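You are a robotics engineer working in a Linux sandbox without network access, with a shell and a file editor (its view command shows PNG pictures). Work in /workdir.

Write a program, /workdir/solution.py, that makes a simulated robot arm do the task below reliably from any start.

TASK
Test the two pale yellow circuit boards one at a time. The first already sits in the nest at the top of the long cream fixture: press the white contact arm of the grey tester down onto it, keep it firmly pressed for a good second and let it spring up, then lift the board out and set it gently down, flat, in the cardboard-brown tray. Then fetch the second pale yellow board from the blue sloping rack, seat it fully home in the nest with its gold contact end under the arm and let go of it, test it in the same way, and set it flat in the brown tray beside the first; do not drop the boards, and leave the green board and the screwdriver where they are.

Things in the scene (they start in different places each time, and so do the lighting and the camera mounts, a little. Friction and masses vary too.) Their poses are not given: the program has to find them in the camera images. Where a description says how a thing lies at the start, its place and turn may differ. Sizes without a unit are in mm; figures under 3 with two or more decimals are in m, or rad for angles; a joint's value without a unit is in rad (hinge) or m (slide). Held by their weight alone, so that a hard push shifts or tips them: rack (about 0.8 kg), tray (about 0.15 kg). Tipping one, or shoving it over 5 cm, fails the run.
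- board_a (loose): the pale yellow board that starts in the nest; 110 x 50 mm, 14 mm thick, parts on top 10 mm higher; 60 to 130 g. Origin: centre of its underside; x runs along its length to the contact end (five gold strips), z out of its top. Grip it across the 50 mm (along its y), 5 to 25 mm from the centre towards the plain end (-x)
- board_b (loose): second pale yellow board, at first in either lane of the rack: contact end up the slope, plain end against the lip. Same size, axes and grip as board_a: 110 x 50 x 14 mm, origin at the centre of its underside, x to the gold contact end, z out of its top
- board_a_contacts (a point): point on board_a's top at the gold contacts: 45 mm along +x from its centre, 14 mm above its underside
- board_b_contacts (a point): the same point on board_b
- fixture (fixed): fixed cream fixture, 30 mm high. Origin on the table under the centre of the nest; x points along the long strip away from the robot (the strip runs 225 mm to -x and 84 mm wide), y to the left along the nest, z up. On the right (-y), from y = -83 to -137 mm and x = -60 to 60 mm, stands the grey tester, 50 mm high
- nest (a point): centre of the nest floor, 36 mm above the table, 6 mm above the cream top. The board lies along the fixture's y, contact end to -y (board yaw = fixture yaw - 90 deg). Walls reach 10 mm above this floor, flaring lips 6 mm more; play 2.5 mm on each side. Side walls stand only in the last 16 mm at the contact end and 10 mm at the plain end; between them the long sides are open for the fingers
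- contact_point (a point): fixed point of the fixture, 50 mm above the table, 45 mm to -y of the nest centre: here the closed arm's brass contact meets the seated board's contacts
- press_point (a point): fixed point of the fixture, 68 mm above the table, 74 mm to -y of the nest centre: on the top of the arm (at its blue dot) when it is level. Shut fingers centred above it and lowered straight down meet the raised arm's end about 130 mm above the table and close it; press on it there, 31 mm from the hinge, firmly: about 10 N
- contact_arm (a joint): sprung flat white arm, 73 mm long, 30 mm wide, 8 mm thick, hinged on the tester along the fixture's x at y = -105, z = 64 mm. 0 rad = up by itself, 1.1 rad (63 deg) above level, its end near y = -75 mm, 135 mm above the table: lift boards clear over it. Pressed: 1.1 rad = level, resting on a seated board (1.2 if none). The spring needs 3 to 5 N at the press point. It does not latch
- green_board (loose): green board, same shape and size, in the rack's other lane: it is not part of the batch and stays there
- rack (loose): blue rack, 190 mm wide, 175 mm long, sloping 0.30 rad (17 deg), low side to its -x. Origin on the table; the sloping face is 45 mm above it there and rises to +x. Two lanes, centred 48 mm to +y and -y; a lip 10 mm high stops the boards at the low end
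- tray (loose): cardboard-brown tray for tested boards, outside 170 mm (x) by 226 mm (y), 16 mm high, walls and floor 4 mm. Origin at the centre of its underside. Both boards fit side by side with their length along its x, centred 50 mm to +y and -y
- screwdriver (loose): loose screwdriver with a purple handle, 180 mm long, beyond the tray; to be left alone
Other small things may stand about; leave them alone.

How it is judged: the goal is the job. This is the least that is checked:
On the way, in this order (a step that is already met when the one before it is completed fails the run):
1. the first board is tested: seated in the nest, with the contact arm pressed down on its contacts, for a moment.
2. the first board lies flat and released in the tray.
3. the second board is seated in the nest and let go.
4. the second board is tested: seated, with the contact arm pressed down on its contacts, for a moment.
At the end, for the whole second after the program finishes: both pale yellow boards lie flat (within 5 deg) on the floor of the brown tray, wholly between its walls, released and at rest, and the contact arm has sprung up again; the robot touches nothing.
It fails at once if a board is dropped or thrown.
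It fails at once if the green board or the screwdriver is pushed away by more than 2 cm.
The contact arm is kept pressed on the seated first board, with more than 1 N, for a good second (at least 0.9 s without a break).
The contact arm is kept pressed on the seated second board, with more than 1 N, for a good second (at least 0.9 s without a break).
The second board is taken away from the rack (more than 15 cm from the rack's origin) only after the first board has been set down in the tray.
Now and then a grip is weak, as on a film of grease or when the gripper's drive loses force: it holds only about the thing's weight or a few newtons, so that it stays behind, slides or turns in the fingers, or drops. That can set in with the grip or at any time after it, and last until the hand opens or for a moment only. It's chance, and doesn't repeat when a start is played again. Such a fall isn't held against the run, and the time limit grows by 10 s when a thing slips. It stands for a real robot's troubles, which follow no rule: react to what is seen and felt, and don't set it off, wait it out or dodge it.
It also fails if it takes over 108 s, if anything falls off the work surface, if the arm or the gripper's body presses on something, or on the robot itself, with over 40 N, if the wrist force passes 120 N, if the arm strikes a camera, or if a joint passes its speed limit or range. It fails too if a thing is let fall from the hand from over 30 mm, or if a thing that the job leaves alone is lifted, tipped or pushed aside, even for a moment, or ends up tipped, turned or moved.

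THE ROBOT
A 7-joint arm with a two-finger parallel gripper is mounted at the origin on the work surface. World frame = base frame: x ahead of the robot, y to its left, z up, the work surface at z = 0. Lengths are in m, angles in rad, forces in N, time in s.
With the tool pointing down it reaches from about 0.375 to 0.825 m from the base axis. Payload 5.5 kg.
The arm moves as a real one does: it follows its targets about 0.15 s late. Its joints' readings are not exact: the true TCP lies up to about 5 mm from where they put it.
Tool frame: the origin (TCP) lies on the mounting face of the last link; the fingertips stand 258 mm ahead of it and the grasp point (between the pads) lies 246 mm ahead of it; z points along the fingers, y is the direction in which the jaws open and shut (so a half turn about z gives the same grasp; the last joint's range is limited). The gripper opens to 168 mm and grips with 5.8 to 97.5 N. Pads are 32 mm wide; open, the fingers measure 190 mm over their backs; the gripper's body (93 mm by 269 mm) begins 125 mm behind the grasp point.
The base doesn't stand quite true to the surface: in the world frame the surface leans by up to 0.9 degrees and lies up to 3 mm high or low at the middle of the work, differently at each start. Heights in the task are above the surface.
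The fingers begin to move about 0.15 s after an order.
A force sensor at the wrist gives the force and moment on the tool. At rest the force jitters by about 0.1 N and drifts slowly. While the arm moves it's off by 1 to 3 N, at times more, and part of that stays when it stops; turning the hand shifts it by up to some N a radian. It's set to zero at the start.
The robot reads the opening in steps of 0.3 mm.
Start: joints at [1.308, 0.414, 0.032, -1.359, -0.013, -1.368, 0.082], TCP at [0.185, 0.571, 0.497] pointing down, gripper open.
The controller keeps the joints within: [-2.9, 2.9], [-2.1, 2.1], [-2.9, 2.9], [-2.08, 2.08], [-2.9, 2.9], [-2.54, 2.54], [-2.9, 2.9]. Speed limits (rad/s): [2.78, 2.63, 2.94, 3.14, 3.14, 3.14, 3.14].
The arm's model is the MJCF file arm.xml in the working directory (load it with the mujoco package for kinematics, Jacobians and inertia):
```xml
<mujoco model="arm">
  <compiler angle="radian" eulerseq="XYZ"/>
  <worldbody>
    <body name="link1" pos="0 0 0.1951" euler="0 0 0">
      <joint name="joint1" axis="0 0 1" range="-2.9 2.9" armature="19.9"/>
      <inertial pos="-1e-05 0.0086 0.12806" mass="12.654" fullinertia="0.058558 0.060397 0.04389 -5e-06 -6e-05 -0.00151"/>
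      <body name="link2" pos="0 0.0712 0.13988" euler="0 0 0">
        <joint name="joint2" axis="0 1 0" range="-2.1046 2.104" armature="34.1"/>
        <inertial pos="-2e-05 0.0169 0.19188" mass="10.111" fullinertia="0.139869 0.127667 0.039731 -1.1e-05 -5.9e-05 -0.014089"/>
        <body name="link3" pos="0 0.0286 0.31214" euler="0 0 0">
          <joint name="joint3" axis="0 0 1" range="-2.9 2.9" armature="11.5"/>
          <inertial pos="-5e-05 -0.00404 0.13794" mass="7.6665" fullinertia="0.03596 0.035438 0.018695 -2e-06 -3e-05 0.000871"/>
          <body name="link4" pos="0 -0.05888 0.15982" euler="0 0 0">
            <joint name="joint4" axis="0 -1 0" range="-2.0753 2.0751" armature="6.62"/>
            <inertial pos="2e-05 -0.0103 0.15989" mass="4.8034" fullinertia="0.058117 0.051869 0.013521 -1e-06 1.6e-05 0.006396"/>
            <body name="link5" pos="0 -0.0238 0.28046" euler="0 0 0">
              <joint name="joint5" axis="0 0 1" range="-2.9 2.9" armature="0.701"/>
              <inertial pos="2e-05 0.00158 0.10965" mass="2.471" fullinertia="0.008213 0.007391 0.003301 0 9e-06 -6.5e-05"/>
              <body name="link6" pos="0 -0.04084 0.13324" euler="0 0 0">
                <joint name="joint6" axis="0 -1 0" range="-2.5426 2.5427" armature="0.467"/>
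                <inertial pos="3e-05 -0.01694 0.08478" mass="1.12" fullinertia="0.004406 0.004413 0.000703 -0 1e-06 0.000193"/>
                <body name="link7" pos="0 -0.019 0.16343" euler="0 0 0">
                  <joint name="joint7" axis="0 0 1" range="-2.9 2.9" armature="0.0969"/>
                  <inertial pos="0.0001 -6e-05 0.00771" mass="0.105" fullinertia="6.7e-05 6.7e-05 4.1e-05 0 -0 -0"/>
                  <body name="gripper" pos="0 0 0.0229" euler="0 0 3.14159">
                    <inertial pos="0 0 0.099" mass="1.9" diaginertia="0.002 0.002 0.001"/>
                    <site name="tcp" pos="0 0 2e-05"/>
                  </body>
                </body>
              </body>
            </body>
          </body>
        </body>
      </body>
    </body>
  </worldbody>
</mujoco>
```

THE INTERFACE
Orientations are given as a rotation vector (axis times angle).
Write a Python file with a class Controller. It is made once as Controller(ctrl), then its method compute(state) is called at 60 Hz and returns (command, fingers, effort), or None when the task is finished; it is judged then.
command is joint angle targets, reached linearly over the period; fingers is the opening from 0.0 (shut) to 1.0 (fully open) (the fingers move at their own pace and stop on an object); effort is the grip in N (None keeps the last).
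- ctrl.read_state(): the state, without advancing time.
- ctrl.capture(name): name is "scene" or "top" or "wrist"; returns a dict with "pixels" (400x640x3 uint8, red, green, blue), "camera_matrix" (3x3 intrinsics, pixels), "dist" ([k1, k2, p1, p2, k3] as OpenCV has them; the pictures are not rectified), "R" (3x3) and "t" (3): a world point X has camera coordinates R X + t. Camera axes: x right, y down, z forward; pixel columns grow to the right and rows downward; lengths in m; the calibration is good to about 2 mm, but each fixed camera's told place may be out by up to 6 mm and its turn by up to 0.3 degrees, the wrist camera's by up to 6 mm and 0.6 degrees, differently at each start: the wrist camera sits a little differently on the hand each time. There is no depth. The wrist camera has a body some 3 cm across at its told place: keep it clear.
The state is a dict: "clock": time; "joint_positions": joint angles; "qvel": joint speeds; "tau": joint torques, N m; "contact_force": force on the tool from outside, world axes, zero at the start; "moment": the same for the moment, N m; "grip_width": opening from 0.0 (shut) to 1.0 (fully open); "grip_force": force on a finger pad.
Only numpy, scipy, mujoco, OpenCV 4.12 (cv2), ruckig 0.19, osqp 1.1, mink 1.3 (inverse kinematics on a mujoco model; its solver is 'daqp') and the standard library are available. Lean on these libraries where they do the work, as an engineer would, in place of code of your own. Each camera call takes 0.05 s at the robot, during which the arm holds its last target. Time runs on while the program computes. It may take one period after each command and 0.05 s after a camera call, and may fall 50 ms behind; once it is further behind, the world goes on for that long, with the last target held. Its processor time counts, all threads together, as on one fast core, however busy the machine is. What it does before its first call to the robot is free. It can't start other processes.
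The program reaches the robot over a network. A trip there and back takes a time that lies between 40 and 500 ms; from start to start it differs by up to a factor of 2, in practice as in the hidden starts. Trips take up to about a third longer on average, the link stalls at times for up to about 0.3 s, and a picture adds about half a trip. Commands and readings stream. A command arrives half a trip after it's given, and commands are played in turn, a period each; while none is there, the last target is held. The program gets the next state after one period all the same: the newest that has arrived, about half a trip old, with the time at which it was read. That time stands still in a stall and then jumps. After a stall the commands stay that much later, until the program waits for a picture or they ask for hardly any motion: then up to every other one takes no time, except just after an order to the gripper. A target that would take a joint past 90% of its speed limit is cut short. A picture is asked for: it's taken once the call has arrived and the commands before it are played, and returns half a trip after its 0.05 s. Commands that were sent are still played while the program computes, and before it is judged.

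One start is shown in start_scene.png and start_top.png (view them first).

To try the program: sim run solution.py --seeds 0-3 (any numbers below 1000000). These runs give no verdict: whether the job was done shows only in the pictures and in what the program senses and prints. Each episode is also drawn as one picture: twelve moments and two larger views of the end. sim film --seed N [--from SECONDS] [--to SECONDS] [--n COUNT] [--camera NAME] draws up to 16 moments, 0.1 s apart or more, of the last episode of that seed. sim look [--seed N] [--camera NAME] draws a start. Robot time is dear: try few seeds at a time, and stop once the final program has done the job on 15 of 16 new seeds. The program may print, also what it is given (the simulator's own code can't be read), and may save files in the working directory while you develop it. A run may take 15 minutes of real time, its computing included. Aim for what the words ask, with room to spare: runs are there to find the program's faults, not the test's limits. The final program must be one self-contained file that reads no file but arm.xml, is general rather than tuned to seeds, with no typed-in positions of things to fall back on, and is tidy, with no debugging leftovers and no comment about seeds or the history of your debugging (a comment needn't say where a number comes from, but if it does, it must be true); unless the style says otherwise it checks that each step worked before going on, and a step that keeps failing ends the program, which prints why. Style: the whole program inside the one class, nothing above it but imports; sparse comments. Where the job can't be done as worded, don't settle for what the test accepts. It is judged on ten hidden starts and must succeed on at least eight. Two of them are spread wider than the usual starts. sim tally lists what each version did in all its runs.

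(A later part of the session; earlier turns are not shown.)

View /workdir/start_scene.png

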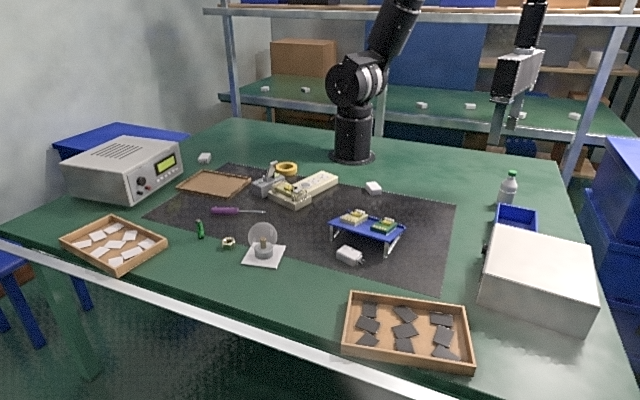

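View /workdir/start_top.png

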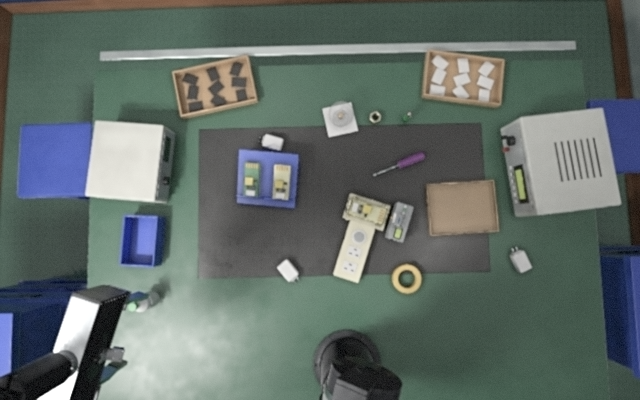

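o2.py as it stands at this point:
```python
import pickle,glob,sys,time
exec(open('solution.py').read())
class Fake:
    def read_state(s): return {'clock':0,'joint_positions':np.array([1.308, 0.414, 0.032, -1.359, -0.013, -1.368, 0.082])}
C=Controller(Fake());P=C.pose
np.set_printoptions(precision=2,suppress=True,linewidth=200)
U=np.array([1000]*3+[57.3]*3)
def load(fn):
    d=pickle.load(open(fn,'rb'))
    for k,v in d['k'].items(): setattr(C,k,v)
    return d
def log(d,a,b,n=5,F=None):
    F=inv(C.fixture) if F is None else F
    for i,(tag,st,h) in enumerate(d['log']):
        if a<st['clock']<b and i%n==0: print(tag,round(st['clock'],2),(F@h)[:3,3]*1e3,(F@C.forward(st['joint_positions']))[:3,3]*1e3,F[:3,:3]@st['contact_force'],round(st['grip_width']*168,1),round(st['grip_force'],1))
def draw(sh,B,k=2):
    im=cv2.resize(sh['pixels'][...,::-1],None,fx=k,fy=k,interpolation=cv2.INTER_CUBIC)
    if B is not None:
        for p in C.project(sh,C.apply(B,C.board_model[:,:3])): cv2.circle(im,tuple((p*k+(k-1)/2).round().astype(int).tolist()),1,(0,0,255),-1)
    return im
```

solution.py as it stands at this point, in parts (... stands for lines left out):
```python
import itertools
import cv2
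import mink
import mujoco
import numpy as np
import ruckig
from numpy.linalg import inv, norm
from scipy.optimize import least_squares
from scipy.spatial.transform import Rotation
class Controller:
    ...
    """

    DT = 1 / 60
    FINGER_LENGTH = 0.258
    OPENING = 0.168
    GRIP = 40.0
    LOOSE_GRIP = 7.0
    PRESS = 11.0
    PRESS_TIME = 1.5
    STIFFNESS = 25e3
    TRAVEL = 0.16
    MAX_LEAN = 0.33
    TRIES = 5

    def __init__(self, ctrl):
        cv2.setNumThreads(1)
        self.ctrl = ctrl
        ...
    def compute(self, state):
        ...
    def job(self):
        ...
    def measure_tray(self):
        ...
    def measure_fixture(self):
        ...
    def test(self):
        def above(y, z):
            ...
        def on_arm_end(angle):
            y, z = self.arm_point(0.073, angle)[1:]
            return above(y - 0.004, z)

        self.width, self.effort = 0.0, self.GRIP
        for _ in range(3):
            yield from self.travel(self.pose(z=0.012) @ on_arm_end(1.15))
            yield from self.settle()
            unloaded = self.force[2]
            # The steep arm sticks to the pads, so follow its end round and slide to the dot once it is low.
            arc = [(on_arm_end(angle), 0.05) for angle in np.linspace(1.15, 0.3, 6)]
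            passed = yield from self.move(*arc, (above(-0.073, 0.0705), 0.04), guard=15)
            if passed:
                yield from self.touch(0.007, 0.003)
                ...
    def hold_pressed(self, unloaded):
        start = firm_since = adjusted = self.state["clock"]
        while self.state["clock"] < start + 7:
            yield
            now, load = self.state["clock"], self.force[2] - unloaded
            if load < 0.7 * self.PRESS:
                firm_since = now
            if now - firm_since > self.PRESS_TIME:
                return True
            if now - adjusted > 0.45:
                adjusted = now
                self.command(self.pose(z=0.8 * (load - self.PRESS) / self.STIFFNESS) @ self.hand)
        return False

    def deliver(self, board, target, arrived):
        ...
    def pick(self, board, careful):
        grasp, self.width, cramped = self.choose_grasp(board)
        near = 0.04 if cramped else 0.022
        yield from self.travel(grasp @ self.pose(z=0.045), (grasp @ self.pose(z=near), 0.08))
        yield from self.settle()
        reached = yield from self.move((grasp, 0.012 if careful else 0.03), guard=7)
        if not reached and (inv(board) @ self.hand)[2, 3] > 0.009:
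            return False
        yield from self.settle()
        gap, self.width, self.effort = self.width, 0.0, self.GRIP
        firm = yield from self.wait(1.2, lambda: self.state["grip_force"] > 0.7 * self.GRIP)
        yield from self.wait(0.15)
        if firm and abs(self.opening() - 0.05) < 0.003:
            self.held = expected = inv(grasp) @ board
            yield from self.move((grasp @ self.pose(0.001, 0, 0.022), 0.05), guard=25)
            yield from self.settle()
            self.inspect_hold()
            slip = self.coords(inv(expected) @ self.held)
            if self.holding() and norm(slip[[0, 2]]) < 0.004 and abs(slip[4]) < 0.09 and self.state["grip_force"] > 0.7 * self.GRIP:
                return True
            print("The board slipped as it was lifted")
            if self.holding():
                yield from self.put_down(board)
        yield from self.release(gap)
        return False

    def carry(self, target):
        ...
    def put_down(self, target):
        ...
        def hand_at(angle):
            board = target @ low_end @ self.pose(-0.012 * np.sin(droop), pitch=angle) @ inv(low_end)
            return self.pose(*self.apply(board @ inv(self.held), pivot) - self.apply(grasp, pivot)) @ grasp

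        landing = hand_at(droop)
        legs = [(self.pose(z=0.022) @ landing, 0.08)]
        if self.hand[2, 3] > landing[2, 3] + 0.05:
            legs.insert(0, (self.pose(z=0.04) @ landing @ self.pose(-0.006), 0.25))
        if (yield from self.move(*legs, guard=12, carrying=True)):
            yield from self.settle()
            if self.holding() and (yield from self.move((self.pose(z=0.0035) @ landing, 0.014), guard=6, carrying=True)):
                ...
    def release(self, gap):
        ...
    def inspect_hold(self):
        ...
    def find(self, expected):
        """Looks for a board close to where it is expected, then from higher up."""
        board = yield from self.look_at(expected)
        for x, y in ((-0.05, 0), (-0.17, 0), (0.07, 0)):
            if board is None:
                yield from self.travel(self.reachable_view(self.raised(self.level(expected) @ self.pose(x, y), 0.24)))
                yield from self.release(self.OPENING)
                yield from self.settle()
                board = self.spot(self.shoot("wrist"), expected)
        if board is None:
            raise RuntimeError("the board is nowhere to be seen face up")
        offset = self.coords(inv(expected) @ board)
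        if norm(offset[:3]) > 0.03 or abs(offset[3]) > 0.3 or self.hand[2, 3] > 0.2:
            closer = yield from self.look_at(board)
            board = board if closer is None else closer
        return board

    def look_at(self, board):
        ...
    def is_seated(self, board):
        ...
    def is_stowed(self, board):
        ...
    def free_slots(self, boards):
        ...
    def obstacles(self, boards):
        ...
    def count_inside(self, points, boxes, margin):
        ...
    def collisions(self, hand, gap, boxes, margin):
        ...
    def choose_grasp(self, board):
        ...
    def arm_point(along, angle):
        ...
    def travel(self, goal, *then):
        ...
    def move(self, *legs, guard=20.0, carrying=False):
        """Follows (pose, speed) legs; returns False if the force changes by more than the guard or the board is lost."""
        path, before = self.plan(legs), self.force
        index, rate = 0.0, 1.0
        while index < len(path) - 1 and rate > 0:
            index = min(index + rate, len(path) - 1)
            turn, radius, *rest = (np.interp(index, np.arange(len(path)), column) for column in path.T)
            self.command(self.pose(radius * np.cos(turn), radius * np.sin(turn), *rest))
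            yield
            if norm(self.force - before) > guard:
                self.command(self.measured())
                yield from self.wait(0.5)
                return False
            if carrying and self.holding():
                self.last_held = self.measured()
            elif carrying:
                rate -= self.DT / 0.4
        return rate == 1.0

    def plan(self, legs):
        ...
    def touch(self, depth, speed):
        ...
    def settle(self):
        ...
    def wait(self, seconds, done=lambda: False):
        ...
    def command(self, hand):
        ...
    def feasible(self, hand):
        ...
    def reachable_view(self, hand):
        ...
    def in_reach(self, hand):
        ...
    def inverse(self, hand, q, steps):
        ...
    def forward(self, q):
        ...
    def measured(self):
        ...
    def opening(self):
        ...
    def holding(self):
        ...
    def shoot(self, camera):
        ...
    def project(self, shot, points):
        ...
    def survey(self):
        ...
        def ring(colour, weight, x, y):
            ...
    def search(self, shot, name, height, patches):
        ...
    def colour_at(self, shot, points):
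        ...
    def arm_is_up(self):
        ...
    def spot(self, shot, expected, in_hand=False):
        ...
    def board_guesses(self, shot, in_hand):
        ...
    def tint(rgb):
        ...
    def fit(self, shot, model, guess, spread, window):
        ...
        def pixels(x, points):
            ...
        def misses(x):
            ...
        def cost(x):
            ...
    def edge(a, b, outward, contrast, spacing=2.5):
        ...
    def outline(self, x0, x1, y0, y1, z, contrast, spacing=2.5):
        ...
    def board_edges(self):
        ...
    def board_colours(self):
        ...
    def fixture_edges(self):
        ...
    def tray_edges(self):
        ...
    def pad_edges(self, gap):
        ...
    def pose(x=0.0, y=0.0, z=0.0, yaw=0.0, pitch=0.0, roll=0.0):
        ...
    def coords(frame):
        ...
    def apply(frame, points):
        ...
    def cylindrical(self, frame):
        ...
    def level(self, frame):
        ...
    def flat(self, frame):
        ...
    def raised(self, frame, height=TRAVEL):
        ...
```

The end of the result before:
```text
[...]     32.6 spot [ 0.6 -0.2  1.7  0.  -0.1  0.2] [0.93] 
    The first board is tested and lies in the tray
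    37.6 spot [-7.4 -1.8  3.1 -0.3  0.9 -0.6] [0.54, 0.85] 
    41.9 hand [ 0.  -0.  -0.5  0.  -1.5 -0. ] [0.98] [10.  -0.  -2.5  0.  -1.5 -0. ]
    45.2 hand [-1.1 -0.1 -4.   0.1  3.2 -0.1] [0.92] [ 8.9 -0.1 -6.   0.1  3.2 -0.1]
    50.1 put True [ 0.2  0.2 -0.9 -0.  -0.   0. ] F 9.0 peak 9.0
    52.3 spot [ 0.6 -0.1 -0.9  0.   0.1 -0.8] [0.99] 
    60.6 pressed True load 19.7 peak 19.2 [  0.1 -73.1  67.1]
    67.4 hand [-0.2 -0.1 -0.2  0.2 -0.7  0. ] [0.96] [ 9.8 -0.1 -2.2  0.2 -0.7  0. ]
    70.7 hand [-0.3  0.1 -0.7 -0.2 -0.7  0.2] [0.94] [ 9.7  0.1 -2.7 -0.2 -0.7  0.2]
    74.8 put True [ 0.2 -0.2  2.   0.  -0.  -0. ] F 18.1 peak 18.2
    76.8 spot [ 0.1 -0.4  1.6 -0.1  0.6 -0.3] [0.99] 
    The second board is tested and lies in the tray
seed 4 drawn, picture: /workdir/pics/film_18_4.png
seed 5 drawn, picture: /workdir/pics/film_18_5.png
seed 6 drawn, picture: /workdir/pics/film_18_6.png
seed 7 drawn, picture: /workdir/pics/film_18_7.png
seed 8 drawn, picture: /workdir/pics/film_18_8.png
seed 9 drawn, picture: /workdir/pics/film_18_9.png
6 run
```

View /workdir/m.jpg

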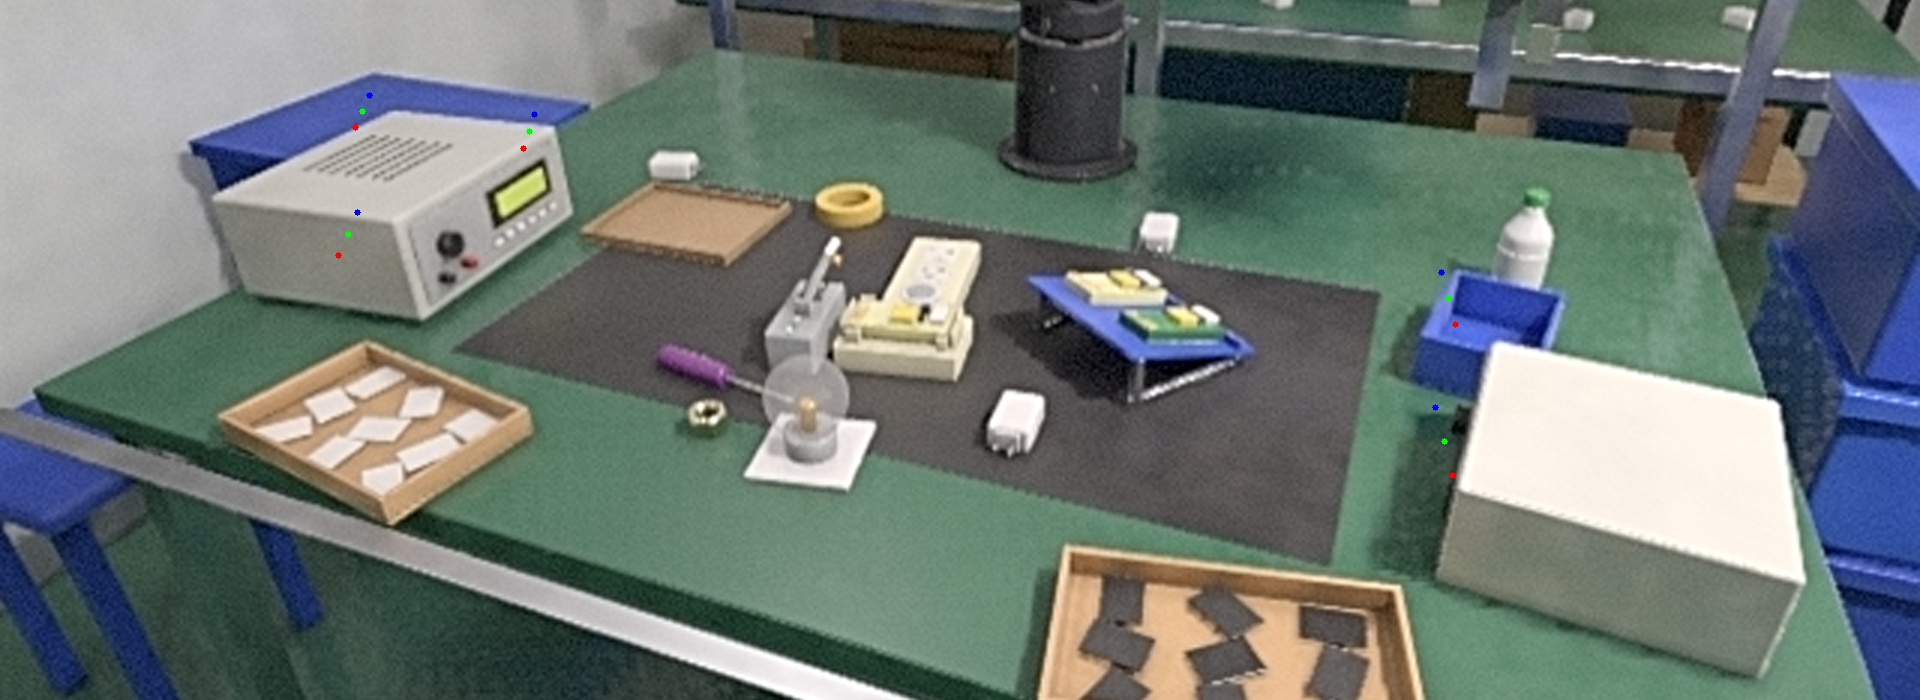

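```bash
cd /workdir; python - <<'E'
from o2 import *
d=pickle.load(open(sorted(glob.glob('d/s0_*'))[1],'rb'))
for k in('top','scene'):
    sh=d[k];sh['view']=np.vstack([np.c_[sh['R'],sh['t']],(0,0,0,1)])
top,sc=d['top'],d['scene']
im=cv2.resize(sc['pixels'][...,::-1],None,fx=3,fy=3,interpolation=cv2.INTER_CUBIC)
for px in((524,219),(606,212),(511,121),(161,130),(158,206)):
    c=inv(top['view']);r=c[:3,:3]@np.r_[cv2.undistortPoints(np.array([[px]],float),top['camera_matrix'],np.array(top['dist']))[0,0],1]
    for z,col in((.10,(0,0,255)),(.125,(0,255,0)),(.15,(255,0,0))):
        p=c[:3,3]+r*(z-c[2,3])/r[2]
        cv2.circle(im,tuple((C.project(sc,p)*3+1).astype(int).tolist()),3,col,-1)
d=load('d/r_8936.pkl');log(d,13.8,16.2,5)
d=load('d/r_722261.pkl');sp=d['spots']
cv2.imwrite('m.jpg',np.hstack([im[200:900,:700]]+[draw(sp[i][0],sp[i][3],3)[300:1000,750:1200] for i in (5,6)]))
E
```

View /workdir/m.jpg

```text
 13.83 [ -0.01 -73.02  68.05] [  0.06 -73.61  69.67] [-4.07 -2.09  2.66] 0.6 1.2
 13.93 [ -0.01 -73.02  67.8 ] [  0.1  -73.61  69.41] [-4.01 -2.13  2.41] 0.6 1.2
 14.01 [ -0.01 -73.03  67.55] [  0.13 -73.61  69.14] [-4.02 -1.91  2.47] 0.6 1.2
 14.09 [ -0.01 -73.03  67.3 ] [  0.15 -73.63  68.9 ] [-3.88 -1.9   2.56] 0.6 1.2
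 14.18 [ -0.01 -73.03  67.05] [  0.12 -73.61  68.62] [-3.83 -1.99  2.78] 0.6 1.2
 14.26 [ -0.01 -73.03  66.8 ] [  0.16 -73.59  68.42] [-3.97 -2.08  2.72] 0.6 1.2
 14.34 [ -0.01 -73.03  66.55] [  0.1  -73.64  68.13] [-3.65 -1.96  2.65] 0.6 1.3
 14.43 [ -0.01 -73.04  66.3 ] [  0.13 -73.66  67.88] [-3.7  -1.96  2.55] 0.6 1.3
 14.51 [ -0.01 -73.04  66.05] [  0.13 -73.61  67.64] [-3.25 -2.96  2.48] 0.6 1.2
hold 14.59 [ -0.01 -73.03  67.45] [  0.16 -73.54  67.46] [-3.71 -4.06  9.13] 0.6 4.6
hold 14.68 [ -0.01 -73.03  67.45] [  0.14 -73.53  67.41] [-5.05 -4.36 12.84] 0.6 6.4
hold 14.76 [ -0.01 -73.03  67.45] [  0.17 -73.52  67.37] [-6.03 -4.37 16.38] 0.6 8.3
hold 14.83 [ -0.01 -73.03  67.45] [  0.17 -73.52  67.32] [-7.21 -4.6  21.02] 0.6 10.6
hold 14.93 [ -0.01 -73.03  67.45] [  0.21 -73.54  67.29] [-8.63 -4.58 26.32] 0.6 13.2
hold 15.01 [ -0.01 -73.03  67.45] [  0.16 -73.48  67.26] [-8.7  -4.55 27.91] 0.6 14.0
hold 15.09 [ -0.01 -73.02  67.99] [  0.2  -73.51  67.28] [-8.8  -4.73 27.93] 0.6 13.9
hold 15.18 [ -0.01 -73.02  67.99] [  0.21 -73.54  67.28] [-8.9  -4.68 27.87] 0.6 13.9
hold 15.22 [ -0.01 -73.02  67.99] [  0.23 -73.53  67.29] [-8.68 -4.57 27.76] 0.6 13.9
hold 15.34 [ -0.01 -73.02  67.99] [  0.15 -73.51  67.25] [-8.77 -4.62 27.79] 0.6 13.9
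hold 15.43 [ -0.01 -73.02  67.99] [  0.2  -73.53  67.28] [-8.84 -4.65 27.79] 0.6 13.9
hold 15.49 [ -0.01 -73.02  68.53] [  0.18 -73.52  67.24] [-8.77 -4.58 27.91] 0.6 13.9
hold 15.58 [ -0.01 -73.02  68.53] [  0.17 -73.55  67.25] [-8.89 -4.53 27.71] 0.6 13.9
hold 15.68 [ -0.01 -73.02  68.53] [  0.17 -73.52  67.25] [-8.84 -4.58 27.83] 0.6 13.9
hold 15.76 [ -0.01 -73.02  68.53] [  0.17 -73.48  67.24] [-8.86 -4.73 27.83] 0.6 13.9
hold 15.85 [ -0.01 -73.02  68.53] [  0.18 -73.52  67.26] [-8.86 -4.5  27.76] 0.6 13.9
hold 15.93 [ -0.01 -73.02  68.53] [  0.21 -73.52  67.28] [-8.76 -4.64 27.88] 0.6 13.9
hold 16.01 [ -0.   -73.01  69.08] [  0.16 -73.52  67.26] [-8.8  -4.53 27.78] 0.6 13.9
hold 16.09 [ -0.   -73.01  69.08] [  0.21 -73.53  67.27] [-8.74 -4.65 27.85] 0.6 13.9
 16.18 [ -0.   -73.01  69.51] [  0.2  -73.54  67.28] [-8.73 -4.58 27.88] 0.6 13.9
```

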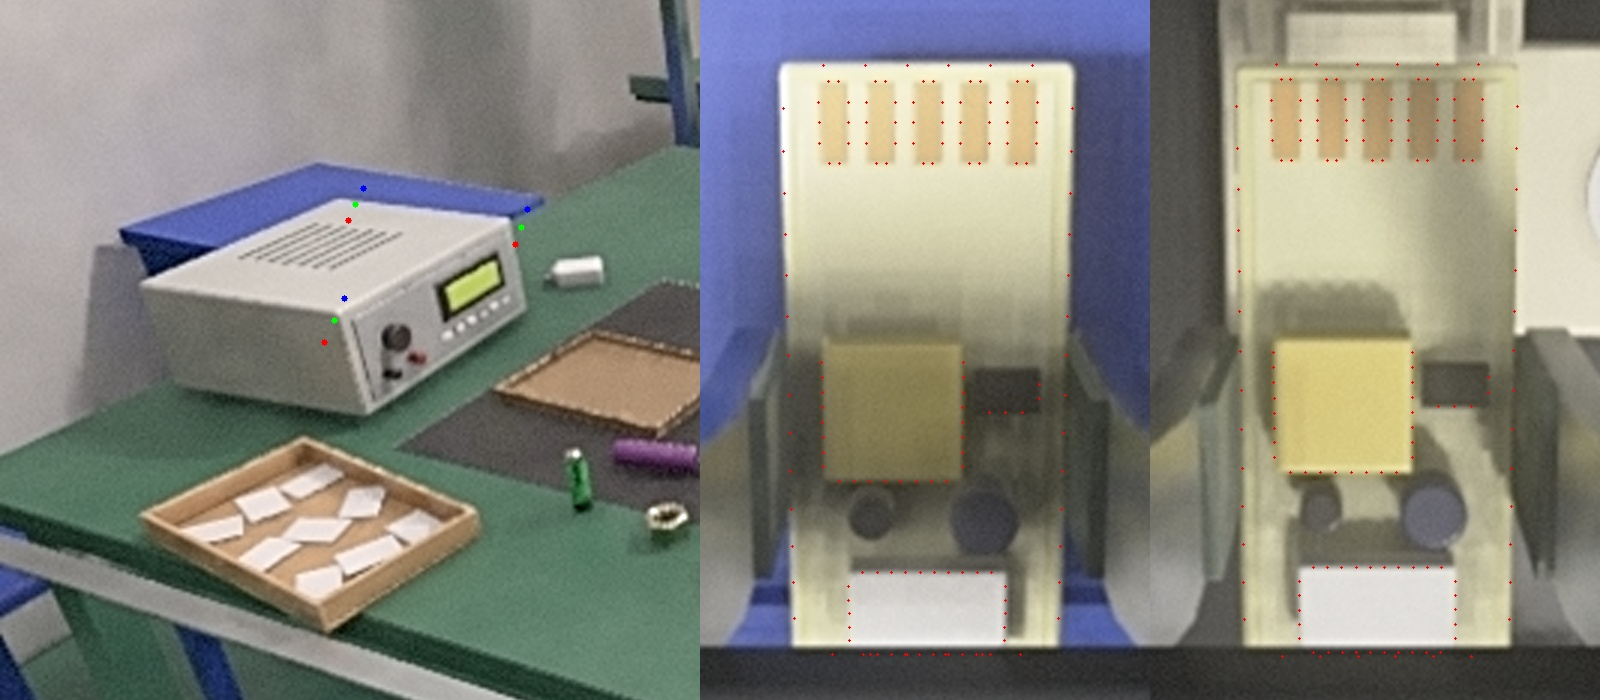

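```bash
cd /workdir; python - <<'E'
s=open('solution.py').read()
def R(a,b):
    global s
    assert s.count(a)==1,a
    s=s.replace(a,b)
R("above(-0.073, 0.0705)","above(-0.073, 0.069)")
R("self.touch(0.007, 0.003)","self.touch(0.006, 0.0013)")
R("self.pose(z=0.0035) @ landing","self.pose(z=0.004) @ landing")
open('solution.py','w').write(s)
E
cat > inj_drop.py <<'E'
B2=Controller
class Controller(B2):
    n=0;t0=None
    def carry(s,t):
        s.n+=1
        if s.n in(1,3): s.t0=s.state['clock']+(1.25 if s.n==1 else 1.3)
        return (yield from super().carry(t))
    def compute(s,st):
        r=super().compute(st)
        if r and s.t0 and s.t0<st['clock']<s.t0+.25: r=(r[0],.056/.168,r[2])
        return r
E
cat solution.py dbg_tail.py inj_drop.py > dbg2.py; sim run dbg2.py --seeds 10-11 | grep -v ' fit '
```

```text
seed 10: ran (38.43 s, 0.36 s of it while the program computed)
  peaks (forces smoothed over 0.04 s; joint_speed as a share of its limit): {'wrist_N': 12.58, 'joint_speed': 0.67}
  printed:
    d/r_1329478.pkl
    8.4 spot [-0.  -0.  -1.   0.1  0.5 -0.6] [1.0] 
    19.1 pressed True load 11.1 peak 11.6 [ -0.  -73.   67.3]
    25.8 hand [ 0.1 -0.2 -0.5  0.1 -0.8 -0.2] [0.95] [10.1 -0.2 -2.5  0.1 -0.8 -0.2]
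    The board slipped out of the fingers
    31.2 spot None [0.0] 
    33.2 spot None [0.0] 
    34.8 spot None [0.0] 
    36.8 spot None [0.0] 
    Stopped: the board is nowhere to be seen face up
seed 11: ran (111.41 s, 0.74 s of it while the program computed)
  peaks (forces smoothed over 0.04 s; joint_speed as a share of its limit): {'wrist_N': 10.33, 'joint_speed': 0.67}
  printed:
    d/r_2008333.pkl
    9.1 spot [-0.1 -0.2 -0.7  0.1 -0.5 -0.3] [0.95] 
    16.7 pressed True load 9.4 peak 9.6 [  0.2 -73.6  67.8]
    23.3 hand [ 0.2  0.1 -1.   0.3 -1.4 -0.1] [0.94] [10.2  0.1 -3.   0.3 -1.4 -0.1]
    The board slipped out of the fingers
    28.5 spot [-22.   40.  -36.3 -88.1  -0.6  -0.7] [0.1, 0.91] 
    31.9 spot [-0.8 -0.1  0.8 -0.1  0.5  1.3] [0.94] 
    The board is not in place yet
    37.2 hand [ 0.5  0.2 -1.   0.1 -2.2 -0. ] [0.91] [10.5  0.2 -3.   0.1 -2.2 -0. ]
    41.6 hand [-0.2  0.3 -0.3  0.   0.4 -0. ] [0.98] [ 9.8  0.3 -2.3  0.   0.4 -0. ]
    46.0 put True [ 0.4  0.   2.   0.  -0.  -0. ] F 7.9 peak 7.9
    48.0 spot [ 0.3 -0.1  2.   0.  -0.2  0.5] [1.0] 
    The first board is tested and lies in the tray
    53.1 spot [ 6.7 -2.3 -5.8 -2.4 -2.3 -0.5] [0.63, 0.95] 
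    57.6 hand [ 0.1  0.2 -1.5  0.2  0.8  0.1] [0.92] [10.1  0.2 -3.6  0.2  0.2  0.1]
    The board slipped out of the fingers
    62.5 spot None [0.11] 
    64.8 spot [-177.4  -15.5  -34.    52.6   -1.    -1.5] [0.1, 0.99] 
    67.8 spot [-0.4  2.  -3.9  0.1  0.7  0.8] [1.0] 
    The board is not in place yet
    73.0 hand [ 0.8  0.3 -0.4  0.1 -0.7  0.1] [0.98] [10.8  0.3 -2.4  0.1 -0.7  0.1]
    77.3 hand [-0.5 -0.1 -1.9  0.1  0.1 -0.1] [0.94] [10.3  0.2 -4.2  0.3 -0.6  0. ]
    81.8 put True [-0.2  0.   0.9  0.   0.   0. ] F 8.4 peak 8.4
    83.7 spot [-0.4 -0.5 -0.1  0.1 -0.7 -0.3] [0.92] 
    91.2 pressed True load 10.0 peak 10.9 [  0.1 -73.6  67.8]
    97.8 hand [ 0.4  0.1 -0.6  0.3 -0.8 -0.1] [0.92] [10.4  0.1 -2.6  0.3 -0.8 -0.1]
    101.8 hand [0.3 0.3 0.2 0.2 0.8 0.3] [0.98] [10.3  0.3 -1.8  0.2  0.8  0.3]
    106.0 put True [ 0.2 -0.4  2.4 -0.  -0.  -0. ] F 6.7 peak 6.8
    108.3 spot [ 0.3 -0.4  2.5  0.2  0.1  0.5] [1.0] 
    The second board is tested and lies in the tray
seed 10 drawn, picture: /workdir/pics/film_20_10.png
seed 11 drawn, picture: /workdir/pics/film_20_11.png
2 run
```

```bash
cd /workdir; python - <<'E'
from o2 import *
d=load('d/r_1329478.pkl');sp=d['spots'];log(d,14,19.2,12)
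im=[draw(s[0],s[3],1) for s in sp[-4:]]
cv2.imwrite('m.jpg',np.vstack([np.hstack(im[:2]),np.hstack(im[2:])]))
E
```

View /workdir/m.jpg

```text
 14.03 [ -0.   -73.    68.11] [ -0.14 -73.    68.49] [3.05 1.85 2.56] 0.6 1.2
 14.22 [ -0.   -73.    67.85] [ -0.11 -73.02  68.4 ] [2.38 1.51 2.55] 0.6 1.2
 14.42 [ -0.   -73.    67.59] [ -0.08 -72.99  67.99] [2.05 1.62 2.55] 0.6 1.2
 14.61 [ -0.   -73.    67.33] [ -0.05 -72.99  67.65] [2.19 1.55 2.51] 0.6 1.3
 14.81 [ -0.   -73.    67.07] [ -0.03 -73.    67.44] [2.04 1.58 2.36] 0.6 1.3
hold 15.03 [ -0.   -73.    67.38] [ -0.01 -73.02  67.34] [0.91 2.27 6.41] 0.6 3.3
hold 15.22 [ -0.   -73.    67.38] [ -0.04 -73.02  67.31] [0.58 2.49 7.7 ] 0.6 3.8
hold 15.42 [ -0.   -73.    67.26] [ -0.03 -72.97  67.33] [0.69 2.58 7.66] 0.6 3.8
hold 15.62 [ -0.   -73.    67.26] [ -0.03 -73.03  67.33] [0.75 2.57 7.52] 0.6 3.8
hold 15.82 [ -0.   -73.    67.26] [  0.   -73.    67.34] [0.48 2.39 7.7 ] 0.6 3.8
hold 16.02 [ -0.   -73.    67.14] [ -0.01 -73.03  67.37] [0.56 2.41 7.68] 0.6 3.8
hold 16.22 [ -0.   -73.    67.14] [ -0.03 -73.06  67.34] [0.78 2.31 7.6 ] 0.6 3.8
hold 16.43 [ -0.   -73.    67.03] [ -0.01 -72.99  67.34] [0.64 2.41 7.79] 0.6 3.8
hold 16.62 [ -0.   -73.    67.03] [ -0.03 -73.01  67.33] [0.64 2.53 7.57] 0.6 3.8
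hold 16.82 [ -0.   -73.    66.91] [ -0.04 -73.04  67.33] [0.65 2.43 7.47] 0.6 3.8
hold 17.02 [ -0.   -73.    66.91] [  0.02 -73.    67.35] [0.64 2.46 7.73] 0.6 3.8
hold 17.22 [ -0.   -73.    66.79] [ -0.03 -73.03  67.34] [0.63 2.38 7.64] 0.6 3.8
hold 17.42 [ -0.   -73.    66.79] [ -0.01 -73.02  67.34] [0.63 2.4  7.74] 0.6 3.8
hold 17.62 [ -0.   -73.    66.79] [ -0.01 -72.97  67.3 ] [-0.3   2.63  8.8 ] 0.6 4.4
hold 17.82 [ -0.   -73.    66.78] [ -0.01 -73.03  67.3 ] [ 0.05  2.76 11.36] 0.6 5.7
hold 18.01 [ -0.   -73.    66.78] [  0.   -73.02  67.31] [ 0.05  2.89 11.35] 0.6 5.7
hold 18.22 [ -0.   -73.    66.78] [ -0.02 -73.03  67.29] [ 0.2   2.85 11.39] 0.6 5.7
hold 18.42 [ -0.   -73.    66.78] [ -0.04 -73.    67.26] [ 0.03  2.81 11.45] 0.6 5.7
hold 18.62 [ -0.   -73.    66.78] [ -0.04 -73.    67.27] [-0.07  2.75 11.37] 0.6 5.7
hold 18.82 [ -0.   -73.    66.78] [ -0.03 -73.02  67.26] [ 0.01  2.88 11.55] 0.6 5.7
hold 19.02 [ -0.   -73.    66.78] [ -0.02 -73.03  67.3 ] [ 0.01  2.69 11.39] 0.6 5.7
```

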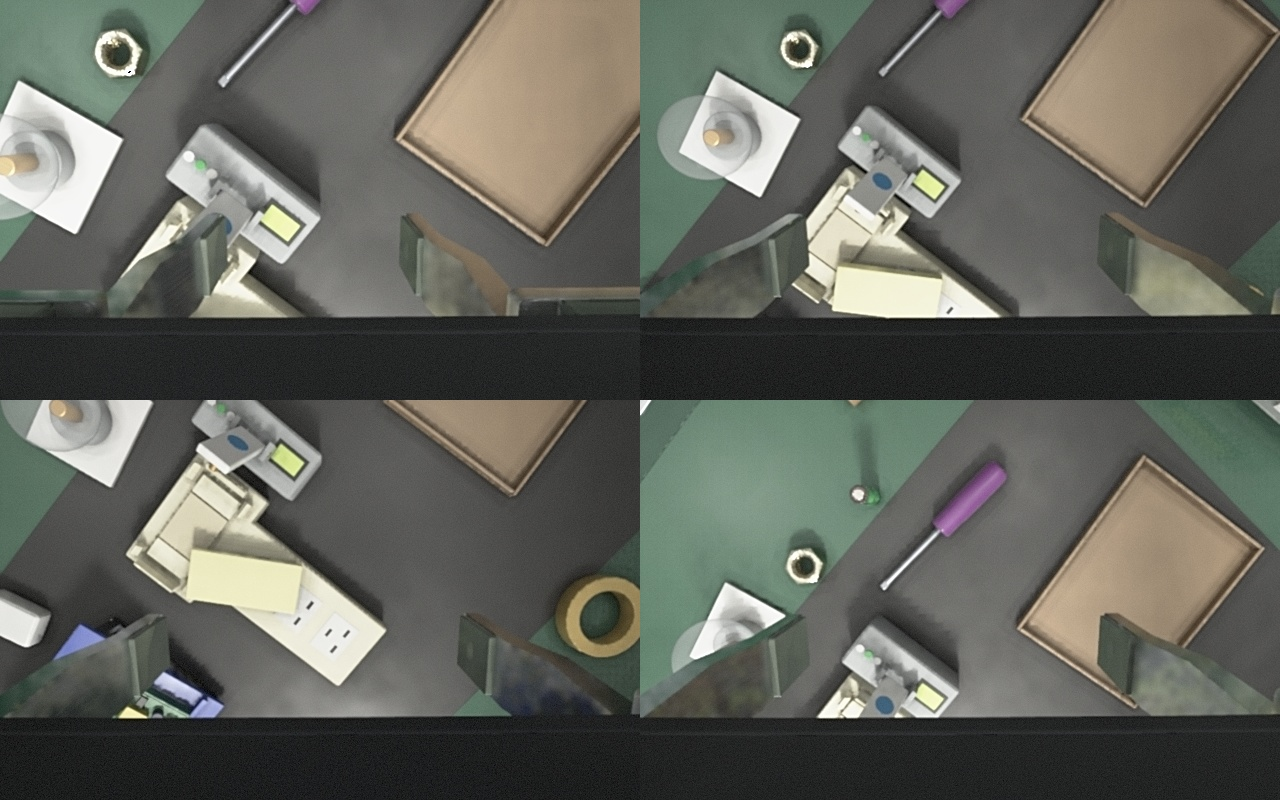

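```bash
cd /workdir; python - <<'E'
s=open('solution.py').read()
def R(a,b):
    global s
    assert s.count(a)==1,a
    s=s.replace(a,b)
R("    PRESS = 11.0\n","    PRESS = 10.0\n")
R("    STIFFNESS = 25e3\n","")
R("""            if now - adjusted > 0.45:
                adjusted = now
                self.command(self.pose(z=0.8 * (load - self.PRESS) / self.STIFFNESS) @ self.hand)
""","""            if now - adjusted > 0.4 and not 0.9 < load / self.PRESS < 1.4:
                adjusted = now
                self.command(self.pose(z=0.00025 * np.sign(load - self.PRESS)) @ self.hand)
""")
R("""            if carrying and self.holding():
                self.last_held = self.measured()
            elif carrying:
""","""            if carrying and abs(self.opening() - 0.05) < 0.003:
                self.last_held = self.measured()
            if carrying and not self.holding():
""")
R("""            self.held = expected = inv(grasp) @ board
""","""            self.held = expected = inv(grasp) @ board
            self.last_held = grasp
""")
R("for x, y in ((-0.05, 0), (-0.17, 0), (0.07, 0)):","for x, y in ((-0.08, 0), (-0.2, 0.04), (0.05, -0.04)):")
open('solution.py','w').write(s)
E
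cat > inj_turn.py <<'E'
B2=Controller
class Controller(B2):
    n=0
    def choose_grasp(s,b):
        s.n+=1
        if s.n<=2:
            p=-.3 if s.n==1 else (.3 if s.slope[0,3]<.55 else -.25)
            s.say('inject pitch',p)
            return b@s.pose(-.01,0,.007,pitch=p),.072,False
        if s.n==3:
            s.say('inject miss'); return b@s.pose(-.01,0,.0145),.072,False
        return super().choose_grasp(b)
    def put_down(s,t):
        s.MAX_LEAN=0; r=yield from super().put_down(t); s.MAX_LEAN=.33; return r
E
cat > inj_drop.py <<'E'
B2=Controller
class Controller(B2):
    n=0;t0=None;done=()
    def carry(s,t):
        k='nest' if t is s.nest else 'tray%d'%len(s.finished)
        if k not in s.done and k in s.WHEN: s.t0=s.state['clock']+s.WHEN[k]; s.done+=(k,)
        return (yield from super().carry(t))
    def compute(s,st):
        r=super().compute(st)
        if r and s.t0 and s.t0<st['clock']<s.t0+.15: r=(r[0],.056/.168,r[2])
        return r
E
cat solution.py dbg_tail.py inj_turn.py > dbg2.py; sim run dbg2.py --seeds 2-3 | grep -v ' fit '
(cat solution.py dbg_tail.py inj_drop.py; echo "    WHEN={'nest':2.4,'tray1':1.6}") > dbg3.py;  sim run dbg3.py --seeds 12-14 | grep -v ' fit '
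```

```text
seed 2: ran (105.26 s, 0.49 s of it while the program computed)
  peaks (forces smoothed over 0.04 s; joint_speed as a share of its limit): {'wrist_N': 10.94, 'joint_speed': 0.67}
  printed:
    d/r_1341263.pkl
    8.1 spot [-0.1  0.1 -1.  -0.1  0.3  0.3] [1.0] 
    19.1 pressed True load 9.7 peak 10.0 [  0.7 -73.5  66.4]
    20.6 inject pitch -0.3
    25.9 hand [ 0.3  0.1 -0.9  0.1 -0.1  0. ] [0.92] [  7.5   0.1 -10.5   0.1  17.1   0.1]
    29.6 hand [ 0.4  0.3 -1.8  0.  -0.1  0. ] [0.97] [  7.3   0.3 -11.4   0.   17.1   0. ]
    35.2 put True [-8.1  0.2  1.5 -0.1 17.2  0. ] F 0.2 peak 4.3
    37.5 spot [-3.6  0.3  1.4 -0.3 -0.9  0.5] [0.97] 
    The first board is tested and lies in the tray
    42.5 spot [-4.5 -4.7  4.6 -2.3  1.2 -0.9] [0.3, 0.82] 
    42.5 inject pitch 0.3
    47.3 hand [-0.2  0.1  0.1  0.  -1.5  0.1] [0.86] [ 11.4   0.1  -3.7   0.  -18.7   0.1]
    The board slipped as it was lifted
    52.4 put True [-0.3  0.1 -0.   0.  -2.7  0. ] F 2.1 peak 2.4
    54.8 spot [ 0.1  0.2  0.5 -0.4  0.1  2.2] [0.79, 0.79, 0.79, 0.82] 
    The board is not in place yet
    54.8 inject miss
    61.4 spot [-0.4 -2.6 -0.7  0.1  0.2 -2.2] [0.83] 
    The board is not in place yet
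    66.5 hand [ 0.4 -0.  -0.1  0.  -2.4  0.1] [0.87] [10.4 -0.  -2.1  0.  -2.4  0.1]
    69.4 hand [ 0.1  0.   0.   0.1 -0.9  0.2] [0.91] [10.1  0.  -2.   0.1 -0.9  0.2]
    74.1 put True [ 0.2  0.  -0.3 -0.  -0.2  0. ] F 9.6 peak 9.8
    76.8 spot [ 0.3 -0.3 -0.9 -0.   0.6  0.1] [1.0] 
    85.8 pressed True load 7.6 peak 9.9 [  0.7 -73.3  66.5]
    92.3 hand [-0.2  0.1 -0.2  0.1 -0.8 -0.1] [0.94] [ 9.8  0.1 -2.2  0.1 -0.8 -0.1]
    95.4 hand [-1.3  0.3 -4.4 -0.2  1.6  0.2] [0.97] [ 8.7  0.3 -6.4 -0.2  1.6  0.2]
    99.8 put True [-0.1  0.   2.4 -0.   1.6 -0. ] F 6.3 peak 6.5
    102.1 spot [ 0.2 -0.5  1.6  0.   0.3  0. ] [0.99] 
    The second board is tested and lies in the tray
seed 3: ran (94.57 s, 0.46 s of it while the program computed)
  peaks (forces smoothed over 0.04 s; joint_speed as a share of its limit): {'wrist_N': 14.22, 'joint_speed': 0.69}
  printed:
    d/r_233363.pkl
    8.7 spot [ 0.1  0.1 -0.5 -0.1  0.3  0.5] [1.0] 
    16.9 pressed True load 12.9 peak 12.7 [ -0.  -73.2  67.3]
    18.4 inject pitch -0.3
    23.9 hand [ 0.7 -0.  -1.   0.1 -0.5  0. ] [0.95] [  7.9  -0.  -10.8   0.1  16.7   0. ]
    27.9 hand [ 0.   0.1 -0.5 -0.1  0.   0.1] [0.97] [  7.7   0.1 -11.3   0.   16.8   0.1]
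    33.5 put True [-8.5  0.2  0.4 -0.1 17.2  0.1] F 0.6 peak 4.7
    35.9 spot [-4.5  0.3  0.9 -0.4 -0.3  0.2] [0.53, 0.98] 
    The first board is tested and lies in the tray
    41.0 spot [-0.8  5.5  0.9 -0.1 -2.6  0.7] [0.52, 0.91] 
    41.0 inject pitch -0.25
    46.6 hand [-0.2 -0.   0.1 -0.   2.5  0.1] [0.97] [ 7.8 -0.  -9.1 -0.  16.8  0.1]
    50.7 hand [ 0.4 -0.1  0.4  0.1  0.4  0.1] [0.83] [ 8.4 -0.1 -9.   0.1 14.7  0.2]
    56.6 put True [-5.7  0.2 -0.6 -0.3 14.   0. ] F 1.7 peak 13.6
    58.9 spot [-1.4  0.  -0.2 -0.3  0.2  0.4] [1.0] 
    67.2 pressed True load 9.4 peak 9.7 [ -0.  -73.2  67.4]
    68.6 inject miss
    75.3 spot [ 0.1 -1.4 -0.  -0.2 -0.1 -0.1] [1.0] 
    The board is not in place yet
    80.6 hand [ 0.3 -0.   0.4 -0.  -0.9  0.1] [0.95] [10.3 -0.  -1.6 -0.  -0.9  0.1]
    84.5 hand [-0.1  0.2 -1.  -0.1 -0.9  0.2] [0.94] [ 9.9  0.2 -3.  -0.1 -0.9  0.2]
    88.8 put True [-0.1 -0.2  2.5 -0.   0.4 -0. ] F 5.6 peak 5.9
    91.2 spot [-0.4 -0.2  1.5 -0.1 -0.   0.2] [0.95] 
    The second board is tested and lies in the tray
seed 2 drawn, picture: /workdir/pics/film_22_2.png
seed 3 drawn, picture: /workdir/pics/film_22_3.png
2 run
seed 12: ran (99.29 s, 0.68 s of it while the program computed)
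  peaks (forces smoothed over 0.04 s; joint_speed as a share of its limit): {'wrist_N': 26.09, 'joint_speed': 0.67}
  printed:
    d/r_291099.pkl
    8.0 spot [-0.1 -0.3 -0.9 -0.  -0.7 -0.3] [0.96] 
    15.2 pressed True load 10.0 peak 10.4 [ -0.1 -73.1  68.4]
    21.9 hand [ 0.3 -0.1 -0.8 -0.1 -2.4 -0. ] [0.89] [10.3 -0.1 -2.8 -0.1 -2.4 -0. ]
    25.3 hand [-0.4 -0.1  0.1  0.   0.2 -0.1] [0.86] [ 9.6 -0.1 -1.9  0.   0.2 -0.1]
    29.4 put True [ 0.1  0.1  2.4  0.  -0.  -0. ] F 16.3 peak 15.7
    31.7 spot [-0.3  0.2  1.8  0.  -0.2  0.3] [0.98] 
    The first board is tested and lies in the tray
    36.9 spot [ 5.1 -4.6 -3.7 -2.9 -1.6  0.6] [0.35, 0.83] 
    41.3 hand [ 0.9 -0.  -1.1 -0.4  1.3 -0.4] [0.85] [10.9 -0.  -3.1 -0.4  1.3 -0.4]
    44.2 hand None [0.23, 0.97, 0.96, 0.97, 0.96, 0.97, 0.97, 0.81, 0.95, 0.97, 0.97] 
    45.0 put True [-26.    1.2 118.8  -1.9  74.6  -1.8] F 0.2 peak 0.4
    46.8 spot [-11.5  -3.4   8.6   1.8   9.1   0.3] [0.42, 0.96] 
    The board is not in place yet
    52.4 hand [-0.1 -0.  -1.3 -0.  -1.7 -0.2] [0.91] [ 9.9 -0.  -3.3 -0.  -1.7 -0.2]
    54.0 hand [-0.3 -0.  -1.8  0.  -1.4 -0.2] [0.85] [ 9.7 -0.  -3.8  0.  -1.4 -0.2]
    58.7 put True [-0.   0.3  0.1  0.  -0.   0. ] F 16.7 peak 16.7
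    60.6 spot [-0.3  0.3 -0.6 -0.  -0.1  0. ] [0.93] 
    67.9 pressed True load 13.2 peak 17.6 [ -0.2 -73.2  68.4]
    74.8 hand [ 0.5 -0.  -0.7 -0.  -2.1 -0. ] [0.95] [10.5 -0.  -2.7 -0.  -2.1 -0. ]
    The board slipped out of the fingers
    80.5 spot [  7.  -14.7 -32.7   5.1  -0.4   0.5] [0.15, 0.93] 
    81.8 spot [ 0.1  0.2 -0.6 -0.   0.4  0.7] [0.88] 
    The board is not in place yet
    87.2 hand [ 0.3  0.1 -0.8 -0.  -1.2 -0.1] [0.85] [10.3  0.1 -2.8 -0.  -1.2 -0.1]
    89.7 hand [-0.1  0.  -1.   0.  -0.1 -0.2] [0.83] [ 9.9  0.  -3.   0.  -0.1 -0.2]
    93.8 put True [ 0.2  0.3  2.4  0.  -0.   0. ] F 21.5 peak 22.3
    96.1 spot [0.  0.4 1.6 0.1 1.  0.5] [0.98] 
    The second board is tested and lies in the tray
seed 13: ran (103.3 s, 0.7 s of it while the program computed)
  peaks (forces smoothed over 0.04 s; joint_speed as a share of its limit): {'wrist_N': 17.57, 'joint_speed': 0.67}
  printed:
    d/r_320114.pkl
    8.0 spot [ 0.   0.2 -0.8 -0.  -0.1  0.3] [0.99] 
    16.7 pressed True load 17.0 peak 16.7 [  0.1 -73.3  66.7]
    23.9 hand [-0.3  0.1 -0.9  0.2 -0.5  0. ] [0.98] [ 9.7  0.1 -2.9  0.2 -0.5  0. ]
    27.4 hand [-0.5  0.3 -1.6 -0.  -0.7 -0. ] [0.99] [ 9.5  0.3 -3.6 -0.  -0.7 -0. ]
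    31.7 put True [ 0.2 -0.   1.2  0.  -0.  -0. ] F 10.5 peak 10.8
    33.9 spot [ 0.6 -0.4  1.5  0.  -0.8  0.3] [1.0] 
    The first board is tested and lies in the tray
    38.4 spot [-9.3 -2.8  5.1 -2.7  1.  -0.8] [0.24, 0.93] 
    42.7 hand [ 1.2  0.2 -1.5 -0.  -2.2 -0.1] [0.89] [11.2  0.2 -3.5 -0.  -2.2 -0.1]
    The board slipped out of the fingers
    47.5 spot [11.6 -5.1  9.5  0.2  9.5 -2.3] [0.14, 0.98] 
    The board is not in place yet
    53.9 hand [-0.4  0.1 -1.1  0.1  0.1 -0. ] [0.91] [-0.4  0.1 -3.1  0.1  0.1 -0. ]
    55.7 hand [-0.6  0.1 -1.5  0.1  0.2  0. ] [0.95] [-0.6  0.1 -3.5  0.1  0.2  0. ]
    60.5 put True [ 0.1  0.1 -0.2  0.  -0.   0. ] F 13.6 peak 13.7
    62.4 spot [-0.  -0.4 -0.9  0.1  0.4 -0.5] [0.99] 
    70.9 pressed True load 16.9 peak 16.7 [  0.  -73.3  66.7]
    77.5 hand [-0.3  0.1 -0.   0.2 -1.   0. ] [0.95] [ 9.7  0.1 -2.   0.2 -1.   0. ]
    The board slipped out of the fingers
    82.6 spot [  43.8 -155.3  -29.8   64.2    0.6   -0.8] [0.09, 0.93] 
    86.0 spot [ 1.3  0.7 -3.2  0.1  0.5  0.9] [1.0] 
    The board is not in place yet
    91.2 hand [ 0.1  0.2  0.3 -0.  -1.6  0. ] [0.97] [ 0.1  0.2 -1.7 -0.  -1.6  0. ]
    93.6 hand [ 0.2  0.3  0.3 -0.1 -1.7  0.1] [0.95] [ 0.2  0.3 -1.7 -0.1 -1.7  0.1]
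    97.9 put True [ 0.1  0.1  1.9  0.   0.  -0. ] F 9.4 peak 9.3
    100.1 spot [-0.  -0.3  1.7 -0.1  0.3  0. ] [0.93] 
    The second board is tested and lies in the tray
seed 14: ran (56.95 s, 0.53 s of it while the program computed)
  peaks (forces smoothed over 0.04 s; joint_speed as a share of its limit): {'wrist_N': 10.58, 'joint_speed': 0.67}
  printed:
    d/r_839672.pkl
    9.0 spot [-0.1 -0.1 -0.4 -0.2 -0.3  0.4] [0.99] 
    17.1 pressed True load 10.4 peak 10.5 [ -0.1 -73.4  67.5]
    23.9 hand [ 0.   0.1 -0.3 -0.2 -1.5  0.1] [0.98] [10.   0.1 -2.3 -0.2 -1.5  0.1]
    27.6 hand [-0.3 -0.  -1.5  0.  -1.4 -0. ] [0.95] [ 9.7 -0.  -3.5  0.  -1.4 -0. ]
    32.0 put True [ 0.1  0.   2.7 -0.  -0.   0. ] F 9.6 peak 9.5
    34.3 spot [-0.3  0.   1.7 -0.  -0.4 -0. ] [0.97] 
    The first board is tested and lies in the tray
    39.4 spot [ 4.9 -5.8 -3.1 -2.9 -0.1 -0.3] [0.39, 0.9] 
    43.8 hand [-0.2 -0.2 -1.9  0.  -0.5 -0.1] [0.86] [ 9.8 -0.2 -3.9  0.  -0.5 -0.1]
    The board slipped out of the fingers
    49.4 spot None [0.07] 
    51.7 spot None [0.06] 
    53.3 spot None [0.0] 
    55.3 spot None [0.09] 
    Stopped: the board is nowhere to be seen face up
seed 12 drawn, picture: /workdir/pics/film_25_12.png
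seed 13 drawn, picture: /workdir/pics/film_25_13.png
seed 14 drawn, picture: /workdir/pics/film_25_14.png
3 run
```

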